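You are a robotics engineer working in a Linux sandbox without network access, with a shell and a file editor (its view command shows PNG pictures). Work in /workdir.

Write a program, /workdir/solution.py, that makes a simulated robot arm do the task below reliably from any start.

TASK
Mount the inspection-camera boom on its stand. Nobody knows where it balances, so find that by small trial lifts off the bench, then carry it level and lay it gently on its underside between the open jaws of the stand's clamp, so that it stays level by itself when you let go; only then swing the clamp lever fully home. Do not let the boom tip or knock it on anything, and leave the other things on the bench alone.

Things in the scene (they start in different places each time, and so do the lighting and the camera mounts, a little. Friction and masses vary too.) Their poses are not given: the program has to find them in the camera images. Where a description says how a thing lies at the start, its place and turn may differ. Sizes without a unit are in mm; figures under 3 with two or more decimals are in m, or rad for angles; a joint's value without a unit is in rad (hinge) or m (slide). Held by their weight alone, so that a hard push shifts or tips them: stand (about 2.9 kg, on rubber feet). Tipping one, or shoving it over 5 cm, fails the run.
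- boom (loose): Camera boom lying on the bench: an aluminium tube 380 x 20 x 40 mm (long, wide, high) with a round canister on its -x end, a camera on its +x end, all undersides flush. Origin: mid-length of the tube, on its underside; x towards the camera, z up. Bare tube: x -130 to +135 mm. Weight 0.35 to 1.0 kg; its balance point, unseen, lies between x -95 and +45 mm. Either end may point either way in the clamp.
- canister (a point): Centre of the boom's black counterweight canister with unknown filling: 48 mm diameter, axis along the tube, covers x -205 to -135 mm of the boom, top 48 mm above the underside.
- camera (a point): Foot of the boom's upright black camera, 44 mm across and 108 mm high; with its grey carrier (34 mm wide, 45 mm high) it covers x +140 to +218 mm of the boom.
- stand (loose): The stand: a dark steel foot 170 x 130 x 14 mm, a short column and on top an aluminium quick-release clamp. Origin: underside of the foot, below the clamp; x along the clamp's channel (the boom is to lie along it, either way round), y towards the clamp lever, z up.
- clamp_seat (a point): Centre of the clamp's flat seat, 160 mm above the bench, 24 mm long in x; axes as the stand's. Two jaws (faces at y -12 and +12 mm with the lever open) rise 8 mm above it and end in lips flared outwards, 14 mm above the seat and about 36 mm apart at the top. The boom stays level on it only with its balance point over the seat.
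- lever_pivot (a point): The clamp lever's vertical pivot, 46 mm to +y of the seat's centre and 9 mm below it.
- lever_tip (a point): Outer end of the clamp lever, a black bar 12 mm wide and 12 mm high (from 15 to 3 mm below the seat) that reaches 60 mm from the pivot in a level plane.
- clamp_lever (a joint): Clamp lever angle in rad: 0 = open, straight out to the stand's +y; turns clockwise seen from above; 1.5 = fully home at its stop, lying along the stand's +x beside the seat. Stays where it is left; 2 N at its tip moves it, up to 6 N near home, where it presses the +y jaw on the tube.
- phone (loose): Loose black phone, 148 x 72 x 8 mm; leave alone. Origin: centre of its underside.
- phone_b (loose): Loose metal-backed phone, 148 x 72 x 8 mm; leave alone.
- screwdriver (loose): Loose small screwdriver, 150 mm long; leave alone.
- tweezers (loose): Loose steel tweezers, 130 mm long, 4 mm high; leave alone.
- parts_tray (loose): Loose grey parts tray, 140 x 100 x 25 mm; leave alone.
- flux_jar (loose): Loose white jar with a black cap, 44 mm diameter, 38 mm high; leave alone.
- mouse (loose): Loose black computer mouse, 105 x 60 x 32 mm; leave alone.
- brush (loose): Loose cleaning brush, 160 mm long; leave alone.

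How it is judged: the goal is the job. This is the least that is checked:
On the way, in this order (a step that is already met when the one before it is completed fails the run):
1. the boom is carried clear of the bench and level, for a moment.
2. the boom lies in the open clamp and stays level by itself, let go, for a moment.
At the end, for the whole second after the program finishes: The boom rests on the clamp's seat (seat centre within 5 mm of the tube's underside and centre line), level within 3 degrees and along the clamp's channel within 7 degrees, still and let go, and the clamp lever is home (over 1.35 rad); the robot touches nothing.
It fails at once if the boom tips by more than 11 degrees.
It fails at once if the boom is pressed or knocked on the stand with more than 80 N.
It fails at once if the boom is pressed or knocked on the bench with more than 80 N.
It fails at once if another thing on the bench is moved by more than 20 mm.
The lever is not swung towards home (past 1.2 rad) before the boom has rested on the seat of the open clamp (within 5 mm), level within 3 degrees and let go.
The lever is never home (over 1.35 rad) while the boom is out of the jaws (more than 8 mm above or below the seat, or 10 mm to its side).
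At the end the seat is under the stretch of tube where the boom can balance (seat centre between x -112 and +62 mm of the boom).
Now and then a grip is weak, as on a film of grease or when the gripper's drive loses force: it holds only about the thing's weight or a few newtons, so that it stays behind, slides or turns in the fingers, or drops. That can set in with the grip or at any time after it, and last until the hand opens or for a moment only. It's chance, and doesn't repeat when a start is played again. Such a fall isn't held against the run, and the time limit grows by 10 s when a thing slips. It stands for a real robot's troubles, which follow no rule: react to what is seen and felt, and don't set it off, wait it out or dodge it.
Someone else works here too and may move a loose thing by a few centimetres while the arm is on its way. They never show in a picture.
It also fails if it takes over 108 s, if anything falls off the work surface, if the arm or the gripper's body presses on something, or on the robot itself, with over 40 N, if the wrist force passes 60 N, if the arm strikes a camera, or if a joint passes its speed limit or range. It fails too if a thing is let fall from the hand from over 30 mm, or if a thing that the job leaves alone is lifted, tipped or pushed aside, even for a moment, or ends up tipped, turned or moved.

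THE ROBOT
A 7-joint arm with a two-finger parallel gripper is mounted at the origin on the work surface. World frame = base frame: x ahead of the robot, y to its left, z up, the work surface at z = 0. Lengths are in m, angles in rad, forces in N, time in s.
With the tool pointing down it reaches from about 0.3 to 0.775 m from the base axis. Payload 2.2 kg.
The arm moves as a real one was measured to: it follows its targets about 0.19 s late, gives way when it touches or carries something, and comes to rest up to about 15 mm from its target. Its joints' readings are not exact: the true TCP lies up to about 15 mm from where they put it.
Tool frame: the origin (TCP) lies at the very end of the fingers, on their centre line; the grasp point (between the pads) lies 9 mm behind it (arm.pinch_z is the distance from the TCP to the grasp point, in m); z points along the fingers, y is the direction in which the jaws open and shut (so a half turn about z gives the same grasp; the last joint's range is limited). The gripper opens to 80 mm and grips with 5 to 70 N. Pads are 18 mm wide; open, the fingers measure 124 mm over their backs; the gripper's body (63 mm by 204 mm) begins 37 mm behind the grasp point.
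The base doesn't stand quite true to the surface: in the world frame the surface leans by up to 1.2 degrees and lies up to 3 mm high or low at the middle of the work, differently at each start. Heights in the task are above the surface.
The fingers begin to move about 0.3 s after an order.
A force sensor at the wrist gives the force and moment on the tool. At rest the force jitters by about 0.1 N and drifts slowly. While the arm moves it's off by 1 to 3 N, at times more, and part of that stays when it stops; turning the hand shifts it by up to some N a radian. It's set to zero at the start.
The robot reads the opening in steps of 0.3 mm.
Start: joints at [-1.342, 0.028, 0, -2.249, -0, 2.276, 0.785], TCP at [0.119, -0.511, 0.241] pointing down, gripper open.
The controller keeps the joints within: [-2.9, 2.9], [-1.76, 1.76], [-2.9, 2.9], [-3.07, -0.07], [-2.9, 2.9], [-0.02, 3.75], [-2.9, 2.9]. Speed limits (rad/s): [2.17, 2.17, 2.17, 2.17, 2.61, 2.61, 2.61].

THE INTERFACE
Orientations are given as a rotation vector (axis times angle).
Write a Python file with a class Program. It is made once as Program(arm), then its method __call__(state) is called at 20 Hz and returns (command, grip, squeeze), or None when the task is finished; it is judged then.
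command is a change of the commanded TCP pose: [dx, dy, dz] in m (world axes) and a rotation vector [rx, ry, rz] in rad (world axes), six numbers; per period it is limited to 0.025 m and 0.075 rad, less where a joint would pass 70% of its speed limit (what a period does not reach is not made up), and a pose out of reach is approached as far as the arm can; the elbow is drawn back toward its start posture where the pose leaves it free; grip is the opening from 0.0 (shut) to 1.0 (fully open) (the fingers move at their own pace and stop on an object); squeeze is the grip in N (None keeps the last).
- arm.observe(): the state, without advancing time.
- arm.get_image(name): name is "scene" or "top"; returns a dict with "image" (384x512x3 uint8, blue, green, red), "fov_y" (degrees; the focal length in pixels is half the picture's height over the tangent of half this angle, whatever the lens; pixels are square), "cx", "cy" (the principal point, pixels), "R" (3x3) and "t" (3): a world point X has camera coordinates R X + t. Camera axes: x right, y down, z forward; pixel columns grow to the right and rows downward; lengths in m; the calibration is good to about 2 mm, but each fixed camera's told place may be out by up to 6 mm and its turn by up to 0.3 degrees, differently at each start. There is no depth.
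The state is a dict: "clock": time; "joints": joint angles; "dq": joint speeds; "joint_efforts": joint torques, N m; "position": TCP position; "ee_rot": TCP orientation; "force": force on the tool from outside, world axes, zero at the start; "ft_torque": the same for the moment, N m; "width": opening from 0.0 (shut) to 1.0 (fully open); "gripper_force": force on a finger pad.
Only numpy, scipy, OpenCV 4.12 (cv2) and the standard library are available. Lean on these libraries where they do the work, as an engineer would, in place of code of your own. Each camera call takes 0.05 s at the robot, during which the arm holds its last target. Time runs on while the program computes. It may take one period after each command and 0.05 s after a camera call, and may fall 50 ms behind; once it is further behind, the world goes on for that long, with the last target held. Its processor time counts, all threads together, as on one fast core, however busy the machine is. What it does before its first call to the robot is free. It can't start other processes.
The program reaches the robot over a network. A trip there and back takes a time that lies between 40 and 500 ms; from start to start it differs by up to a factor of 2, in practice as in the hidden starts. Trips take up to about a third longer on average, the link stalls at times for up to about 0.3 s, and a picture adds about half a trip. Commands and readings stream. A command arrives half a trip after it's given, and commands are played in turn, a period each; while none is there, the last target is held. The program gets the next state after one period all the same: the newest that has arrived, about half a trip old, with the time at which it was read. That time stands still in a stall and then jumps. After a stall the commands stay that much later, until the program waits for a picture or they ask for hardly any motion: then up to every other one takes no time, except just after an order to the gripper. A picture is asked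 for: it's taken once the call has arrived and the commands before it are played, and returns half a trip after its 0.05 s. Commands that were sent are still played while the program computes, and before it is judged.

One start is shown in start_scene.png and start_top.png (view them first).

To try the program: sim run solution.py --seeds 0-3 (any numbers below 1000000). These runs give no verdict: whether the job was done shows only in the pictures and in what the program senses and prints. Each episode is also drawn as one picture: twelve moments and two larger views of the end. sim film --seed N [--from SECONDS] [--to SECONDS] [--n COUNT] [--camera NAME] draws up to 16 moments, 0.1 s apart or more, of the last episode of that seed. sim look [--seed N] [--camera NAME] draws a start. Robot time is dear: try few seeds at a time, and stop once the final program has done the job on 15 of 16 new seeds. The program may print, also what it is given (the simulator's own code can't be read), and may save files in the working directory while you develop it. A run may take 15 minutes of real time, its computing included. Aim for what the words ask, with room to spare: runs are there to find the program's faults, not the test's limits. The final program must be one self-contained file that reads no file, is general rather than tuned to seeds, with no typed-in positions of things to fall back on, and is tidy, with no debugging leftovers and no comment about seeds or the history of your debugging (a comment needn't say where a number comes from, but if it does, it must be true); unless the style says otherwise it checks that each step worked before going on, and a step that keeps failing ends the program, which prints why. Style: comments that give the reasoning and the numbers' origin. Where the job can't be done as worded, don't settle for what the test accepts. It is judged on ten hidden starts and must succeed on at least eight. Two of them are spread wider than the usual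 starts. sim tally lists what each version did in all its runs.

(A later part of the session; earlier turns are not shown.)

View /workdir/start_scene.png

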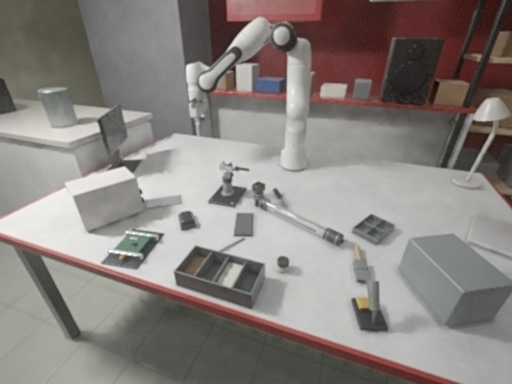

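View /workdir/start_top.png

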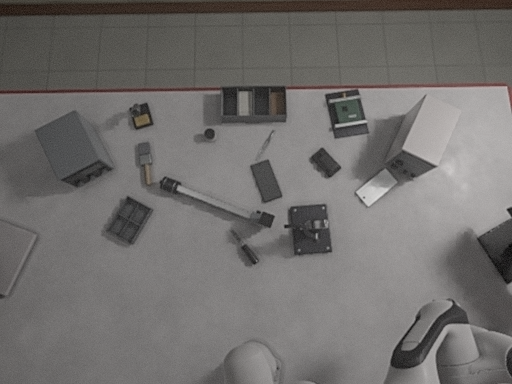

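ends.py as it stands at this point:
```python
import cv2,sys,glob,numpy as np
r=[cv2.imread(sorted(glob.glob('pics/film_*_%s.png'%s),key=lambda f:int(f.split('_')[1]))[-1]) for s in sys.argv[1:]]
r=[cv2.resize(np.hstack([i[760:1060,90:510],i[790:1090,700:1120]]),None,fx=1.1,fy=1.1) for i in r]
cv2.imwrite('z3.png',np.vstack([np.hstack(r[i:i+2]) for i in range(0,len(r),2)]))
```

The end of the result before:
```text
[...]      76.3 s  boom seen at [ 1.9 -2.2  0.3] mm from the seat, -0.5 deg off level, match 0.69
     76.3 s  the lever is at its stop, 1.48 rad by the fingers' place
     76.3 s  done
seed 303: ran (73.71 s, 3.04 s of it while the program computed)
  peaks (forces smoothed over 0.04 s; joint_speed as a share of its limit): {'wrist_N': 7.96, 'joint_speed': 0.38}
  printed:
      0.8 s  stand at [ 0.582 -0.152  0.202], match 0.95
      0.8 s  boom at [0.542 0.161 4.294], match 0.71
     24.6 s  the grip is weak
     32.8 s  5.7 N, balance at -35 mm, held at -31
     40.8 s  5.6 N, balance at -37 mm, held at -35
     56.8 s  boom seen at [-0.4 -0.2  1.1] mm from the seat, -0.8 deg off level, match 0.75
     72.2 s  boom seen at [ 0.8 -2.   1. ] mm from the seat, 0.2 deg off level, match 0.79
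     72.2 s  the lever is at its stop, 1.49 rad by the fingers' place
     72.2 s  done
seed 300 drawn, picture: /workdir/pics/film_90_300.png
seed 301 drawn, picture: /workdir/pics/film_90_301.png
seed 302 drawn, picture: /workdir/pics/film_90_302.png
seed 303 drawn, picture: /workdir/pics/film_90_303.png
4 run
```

```bash
cd /workdir; python3 ends.py 300 301 302 303; sim run solution.py --seeds 304-307
```

View /workdir/z3.png

```text
seed 304: ran (61.07 s, 2.26 s of it while the program computed)
  peaks (forces smoothed over 0.04 s; joint_speed as a share of its limit): {'wrist_N': 7.83, 'joint_speed': 0.47}
  printed:
      0.6 s  stand at [ 0.525  0.187 -0.294], match 0.92
      0.6 s  boom at [ 0.566 -0.23   3.828], match 0.65
     21.7 s  5.0 N, balance at -43 mm, held at -35
     30.0 s  5.2 N, balance at -44 mm, held at -42
     44.9 s  boom seen at [0.8 0.4 1.1] mm from the seat, -0.6 deg off level, match 0.69
     59.6 s  boom seen at [ 1.5 -0.9  0.4] mm from the seat, -0.1 deg off level, match 0.74
     59.6 s  the lever is at its stop, 1.48 rad by the fingers' place
     59.6 s  done
seed 305: ran (62.17 s, 2.44 s of it while the program computed)
  peaks (forces smoothed over 0.04 s; joint_speed as a share of its limit): {'wrist_N': 7.82, 'joint_speed': 0.37}; upsets: ['boom was moved 32 mm at 4.8 s']
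  printed:
      0.5 s  stand at [ 0.624 -0.202  0.012], match 0.96
      0.5 s  boom at [0.529 0.283 2.411], match 0.69
     22.6 s  6.6 N, balance at -56 mm, held at -35
     30.7 s  6.6 N, balance at -56 mm, held at -56
     46.2 s  boom seen at [ 0.8 -0.9  1.9] mm from the seat, -0.6 deg off level, match 0.78
     60.7 s  boom seen at [ 1.  -1.4  0.9] mm from the seat, 0.6 deg off level, match 0.82
     60.7 s  the lever is at its stop, 1.49 rad by the fingers' place
     60.7 s  done
seed 306: ran (65.07 s, 2.33 s of it while the program computed)
  peaks (forces smoothed over 0.04 s; joint_speed as a share of its limit): {'wrist_N': 7.54, 'joint_speed': 0.51}; upsets: ['boom was moved 31 mm at 4.9 s']
  printed:
      0.6 s  stand at [ 0.453 -0.133 -0.283], match 0.93
      0.6 s  boom at [0.57  0.299 4.853], match 0.77
     24.1 s  6.0 N, balance at 13 mm, held at -35
     33.6 s  5.8 N, balance at 14 mm, held at 14
     48.5 s  boom seen at [ 1.  -0.7  0.5] mm from the seat, -0.0 deg off level, match 0.87
     63.6 s  boom seen at [ 0.9 -2.5  0.8] mm from the seat, 0.2 deg off level, match 0.89
     63.6 s  the lever is at its stop, 1.51 rad by the fingers' place
     63.6 s  done
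seed 307: ran (64.84 s, 2.5 s of it while the program computed)
  peaks (forces smoothed over 0.04 s; joint_speed as a share of its limit): {'wrist_N': 8.6, 'joint_speed': 0.45}
  printed:
      0.6 s  stand at [0.562 0.311 0.201], match 0.96
      0.6 s  boom at [ 0.571 -0.184  4.485], match 0.71
     23.4 s  7.5 N, balance at -25 mm, held at -35
     31.4 s  7.5 N, balance at -25 mm, held at -25
     48.1 s  boom seen at [ 1.4  0.1 -0.5] mm from the seat, -0.8 deg off level, match 0.55
     63.4 s  boom seen at [ 1.  -2.2  0.8] mm from the seat, -0.2 deg off level, match 0.66
     63.4 s  the lever is at its stop, 1.51 rad by the fingers' place
     63.4 s  done
seed 304 drawn, picture: /workdir/pics/film_94_304.png
seed 305 drawn, picture: /workdir/pics/film_94_305.png
seed 306 drawn, picture: /workdir/pics/film_94_306.png
seed 307 drawn, picture: /workdir/pics/film_94_307.png
4 run
```

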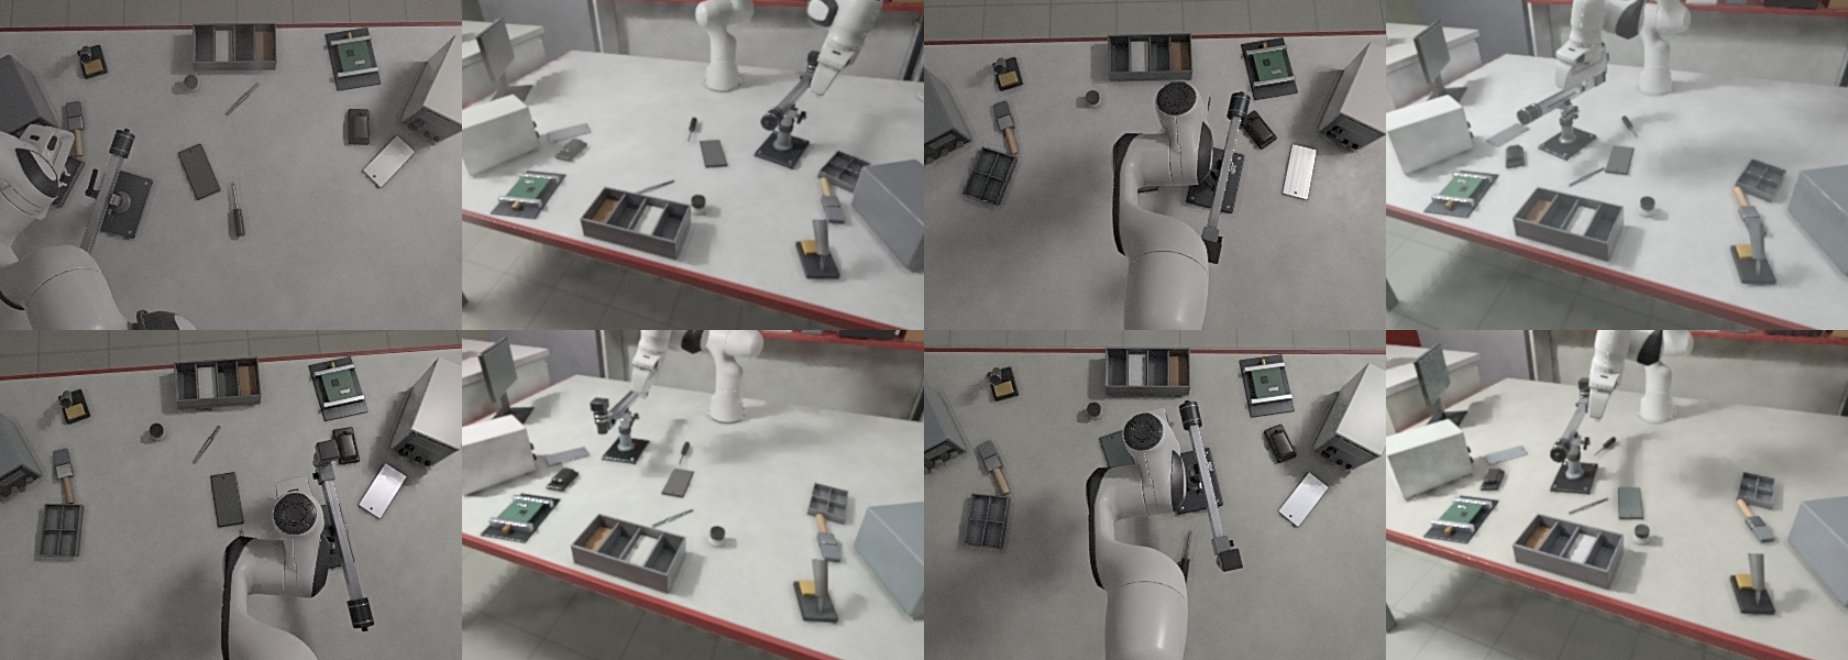

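```bash
cd /workdir; sim run solution.py --seeds 308-311; sim film --seed 303 --from 19 --to 28 --n 12 --camera scene
```

```text
seed 308: ran (62.42 s, 2.61 s of it while the program computed)
  peaks (forces smoothed over 0.04 s; joint_speed as a share of its limit): {'wrist_N': 7.88, 'joint_speed': 0.35}; upsets: ['boom was moved 21 mm at 4.7 s']
  printed:
      0.7 s  stand at [ 0.426 -0.192 -0.299], match 0.94
      0.7 s  boom at [0.479 0.246 5.996], match 0.64
     22.2 s  6.5 N, balance at -20 mm, held at -35
     30.4 s  6.8 N, balance at -19 mm, held at -22
     45.7 s  boom seen at [ 1.2 -0.5  0.7] mm from the seat, -0.3 deg off level, match 0.83
     60.9 s  boom seen at [ 1.2 -2.6  0.7] mm from the seat, -0.3 deg off level, match 0.85
     60.9 s  the lever is at its stop, 1.51 rad by the fingers' place
     60.9 s  done
seed 309: ran (65.24 s, 2.08 s of it while the program computed)
  peaks (forces smoothed over 0.04 s; joint_speed as a share of its limit): {'wrist_N': 8.53, 'joint_speed': 0.41}
  printed:
      0.7 s  stand at [ 0.533  0.251 -0.119], match 0.96
      0.7 s  boom at [ 0.445 -0.254  4.792], match 0.77
     22.9 s  6.3 N, balance at -7 mm, held at -35
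     31.3 s  6.1 N, balance at -6 mm, held at -7
     48.6 s  boom seen at [ 2.2 -0.8  0.3] mm from the seat, -0.0 deg off level, match 0.74
     63.7 s  boom seen at [ 2.2 -2.3  0.3] mm from the seat, -0.1 deg off level, match 0.74
     63.7 s  the lever is at its stop, 1.50 rad by the fingers' place
     63.7 s  done
seed 310: ran (73.38 s, 2.12 s of it while the program computed)
  peaks (forces smoothed over 0.04 s; joint_speed as a share of its limit): {'wrist_N': 11.27, 'joint_speed': 0.46}
  printed:
      0.9 s  stand at [ 0.654 -0.184 -0.01 ], match 0.95
      0.9 s  boom at [0.504 0.296 4.915], match 0.77
     26.9 s  9.2 N, balance at -52 mm, held at -35
     37.6 s  9.3 N, balance at -54 mm, held at -53
     56.0 s  boom seen at [-0.2  0.1  1.1] mm from the seat, 0.2 deg off level, match 0.78
     71.9 s  boom seen at [-0.2 -2.1  0.8] mm from the seat, 0.2 deg off level, match 0.76
     71.9 s  the lever is at its stop, 1.51 rad by the fingers' place
     71.9 s  done
seed 311: ran (67.48 s, 2.75 s of it while the program computed)
  peaks (forces smoothed over 0.04 s; joint_speed as a share of its limit): {'wrist_N': 8.85, 'joint_speed': 0.42}
  printed:
      0.8 s  stand at [ 0.49   0.313 -0.25 ], match 0.94
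      0.8 s  boom at [ 0.417 -0.162  1.443], match 0.70
     25.0 s  8.0 N, balance at -25 mm, held at -35
     33.2 s  7.8 N, balance at -26 mm, held at -24
     50.5 s  boom seen at [ 1.8  1.6 -0.1] mm from the seat, 0.2 deg off level, match 0.69
     66.0 s  boom seen at [ 1.9 -2.2 -0.6] mm from the seat, 0.4 deg off level, match 0.68
     66.0 s  the lever is at its stop, 1.49 rad by the fingers' place
     66.0 s  done
seed 308 drawn, picture: /workdir/pics/film_98_308.png
seed 309 drawn, picture: /workdir/pics/film_98_309.png
seed 310 drawn, picture: /workdir/pics/film_98_310.png
seed 311 drawn, picture: /workdir/pics/film_98_311.png
4 run
picture: /workdir/pics/part_0_303.png
```

View /workdir/pics/part_0_303.png

```bash
cd /workdir; sim run solution.py --seeds 312-315
```

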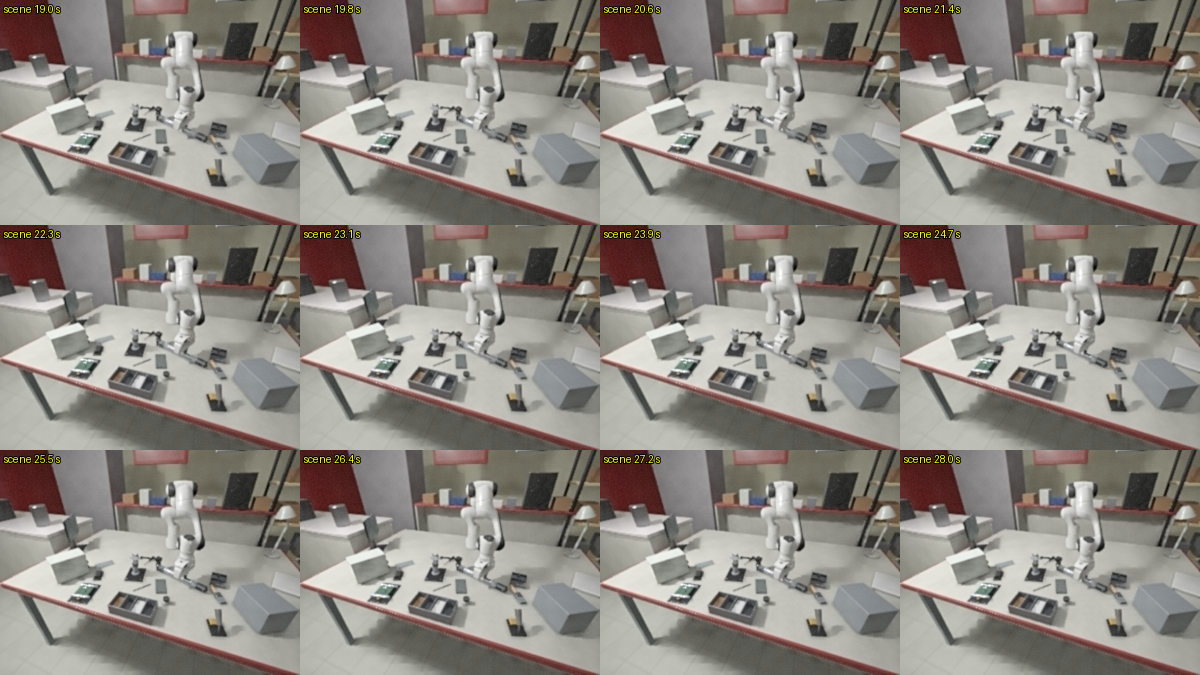

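```text
seed 312: ran (65.28 s, 2.38 s of it while the program computed)
  peaks (forces smoothed over 0.04 s; joint_speed as a share of its limit): {'wrist_N': 8.14, 'joint_speed': 0.42}; upsets: ['boom was moved 31 mm at 5.3 s']
  printed:
      0.8 s  stand at [0.444 0.265 0.062], match 0.96
      0.8 s  boom at [ 0.528 -0.138  5.171], match 0.80
     23.7 s  5.0 N, balance at -5 mm, held at -35
     32.3 s  4.7 N, balance at -5 mm, held at -6
     48.9 s  boom seen at [2.6 0.1 0.5] mm from the seat, -0.5 deg off level, match 0.84
     63.8 s  boom seen at [ 2.5 -1.6  0.2] mm from the seat, 0.1 deg off level, match 0.83
     63.8 s  the lever is at its stop, 1.50 rad by the fingers' place
     63.8 s  done
seed 313: ran (71.6 s, 2.93 s of it while the program computed)
  peaks (forces smoothed over 0.04 s; joint_speed as a share of its limit): {'wrist_N': 11.16, 'joint_speed': 0.62}; upsets: ['boom was moved 16 mm at 5.3 s']
  printed:
      1.0 s  stand at [ 0.425 -0.148 -0.138], match 0.96
      1.0 s  boom at [0.489 0.272 1.52 ], match 0.72
     26.8 s  7.6 N, balance at -57 mm, held at -35
     36.0 s  7.7 N, balance at -58 mm, held at -59
     53.7 s  boom seen at [ 0.3 -1.4  1.2] mm from the seat, -0.3 deg off level, match 0.78
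     70.1 s  boom seen at [ 1.  -2.5  1.2] mm from the seat, -0.4 deg off level, match 0.86
     70.1 s  the lever is at its stop, 1.52 rad by the fingers' place
     70.1 s  done
seed 314: ran (69.22 s, 2.3 s of it while the program computed)
  peaks (forces smoothed over 0.04 s; joint_speed as a share of its limit): {'wrist_N': 8.63, 'joint_speed': 0.56}; upsets: ['boom was moved 18 mm at 5.0 s']
  printed:
      0.9 s  stand at [ 0.597 -0.291  0.076], match 0.93
      0.9 s  boom at [0.429 0.155 1.869], match 0.73
     24.4 s  7.6 N, balance at -69 mm, held at -35
     34.1 s  7.5 N, balance at -69 mm, held at -69
     52.2 s  boom seen at [-3.6 -2.5  0.8] mm from the seat, -0.3 deg off level, match 0.70
     67.7 s  boom seen at [ 1.8 -1.9  2.1] mm from the seat, 1.0 deg off level, match 0.81
     67.7 s  the lever is at its stop, 1.49 rad by the fingers' place
     67.7 s  done
seed 315: ran (63.92 s, 2.28 s of it while the program computed)
  peaks (forces smoothed over 0.04 s; joint_speed as a share of its limit): {'wrist_N': 8.39, 'joint_speed': 0.4}
  printed:
      0.7 s  stand at [0.613 0.288 0.145], match 0.97
      0.7 s  boom at [ 0.54  -0.247  4.369], match 0.72
     22.0 s  5.7 N, balance at 6 mm, held at -35
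     30.6 s  6.1 N, balance at 6 mm, held at 8
     46.9 s  boom seen at [0.8 0.3 1. ] mm from the seat, -0.3 deg off level, match 0.62
     62.4 s  boom seen at [ 0.1 -2.2  1.1] mm from the seat, -0.3 deg off level, match 0.69
     62.4 s  the lever is at its stop, 1.52 rad by the fingers' place
     62.4 s  done
seed 312 drawn, picture: /workdir/pics/film_102_312.png
seed 313 drawn, picture: /workdir/pics/film_102_313.png
seed 314 drawn, picture: /workdir/pics/film_102_314.png
seed 315 drawn, picture: /workdir/pics/film_102_315.png
4 run
```

```bash
cd /workdir; python3 ends.py 304 305 306 307 308 309; cp z3.png z4.png; python3 ends.py 310 311 312 313 314 315; sim tally | tail -30; md5sum solution.py; grep -nE "seed|DBG|open\(|pickle|TODO" solution.py
```

View /workdir/z4.png

View /workdir/z3.png

```text
versions 1-2: 51 runs
version 3, exp1.py: 1 runs, on seeds 0; peak wrist force 10 N, highest fall 0 mm, largest shift of a thing to be left alone 0 mm
version 4, dev.py: 1 runs, on seeds 0; peak wrist force 9 N, highest fall 0 mm, largest shift of a thing to be left alone 0 mm
version 5, dev.py: 2 runs, on seeds 1-2; peak wrist force 14 N, highest fall 0 mm, largest shift of a thing to be left alone 0 mm
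version 6, dev.py: 4 runs, on seeds 3-6; peak wrist force 9 N, highest fall 0 mm, largest shift of a thing to be left alone 0 mm
version 7, rock.py: 4 runs, on seeds 7-10; peak wrist force 11 N, highest fall 0 mm, largest shift of a thing to be left alone 0 mm
version 8, dev.py: 4 runs, on seeds 11-14; peak wrist force 8 N, highest fall 0 mm, largest shift of a thing to be left alone 0 mm
version 9, fa.py: 1 runs, on seeds 0; peak wrist force 8 N, highest fall 31 mm, largest shift of a thing to be left alone 0 mm
version 10, fb.py: 1 runs, on seeds 16; peak wrist force 8 N, highest fall 11 mm, largest shift of a thing to be left alone 0 mm
version 11, solution.py: 4 runs, on seeds 100-103; peak wrist force 9 N, highest fall 0 mm, largest shift of a thing to be left alone 0 mm
version 12, dev.py: 1 runs, on seeds 103; peak wrist force 10 N, highest fall 0 mm, largest shift of a thing to be left alone 0 mm
version 13, solution.py: 12 runs, on seeds 200-211; peak wrist force 11 N, highest fall 0 mm, largest shift of a thing to be left alone 0 mm
version 14, solution.py as it stands: 16 runs, on seeds 300-315; peak wrist force 11 N, highest fall 0 mm, largest shift of a thing to be left alone 0 mm
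ead13078e2bac2017d83fffd85a3ccd2  solution.py
```

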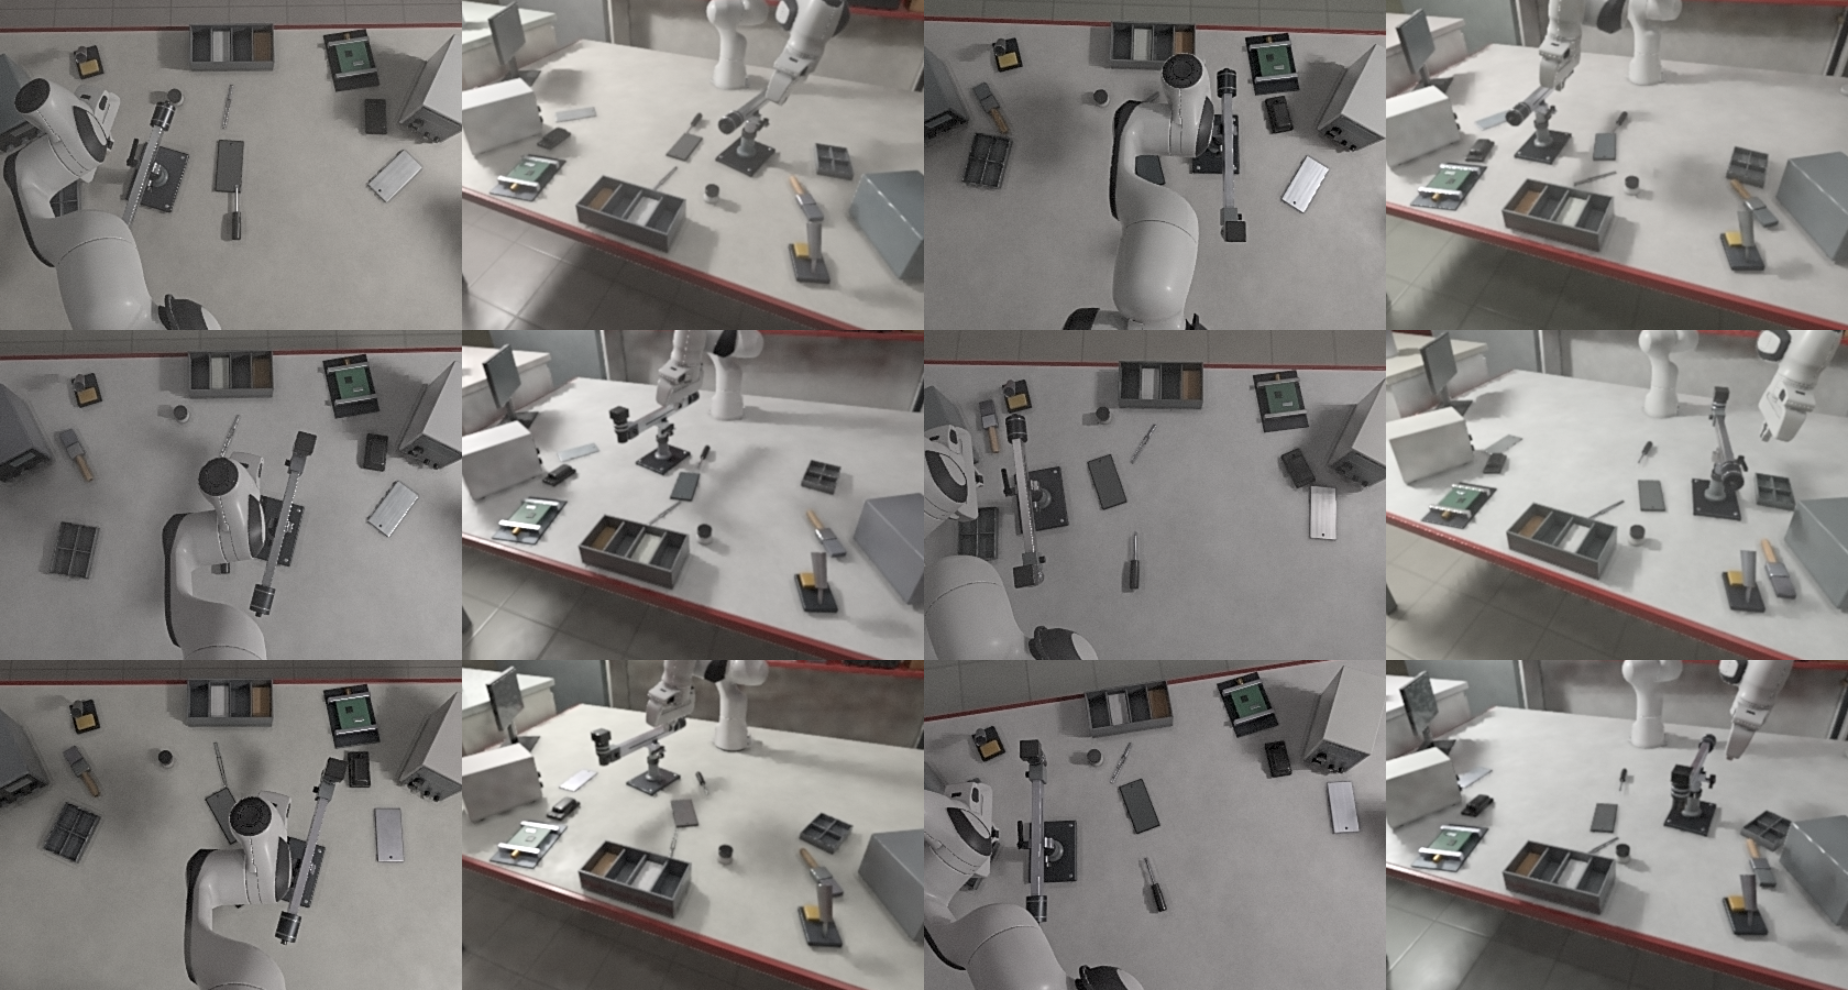

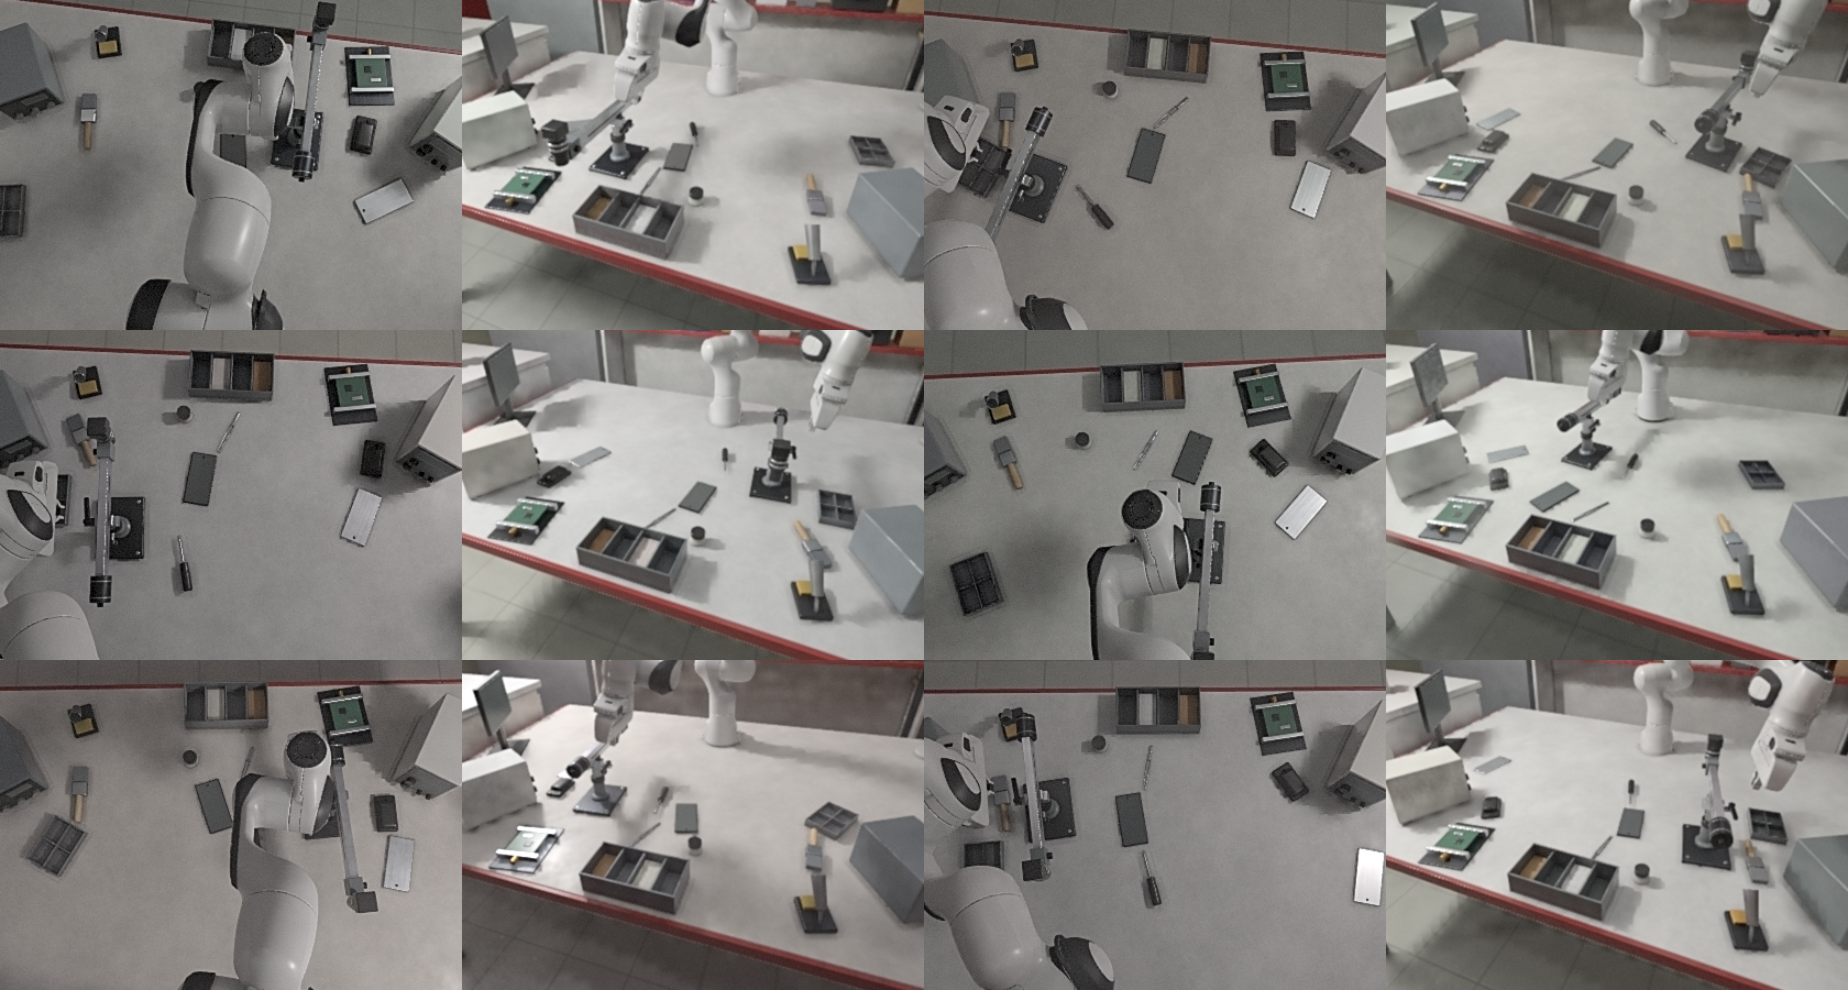

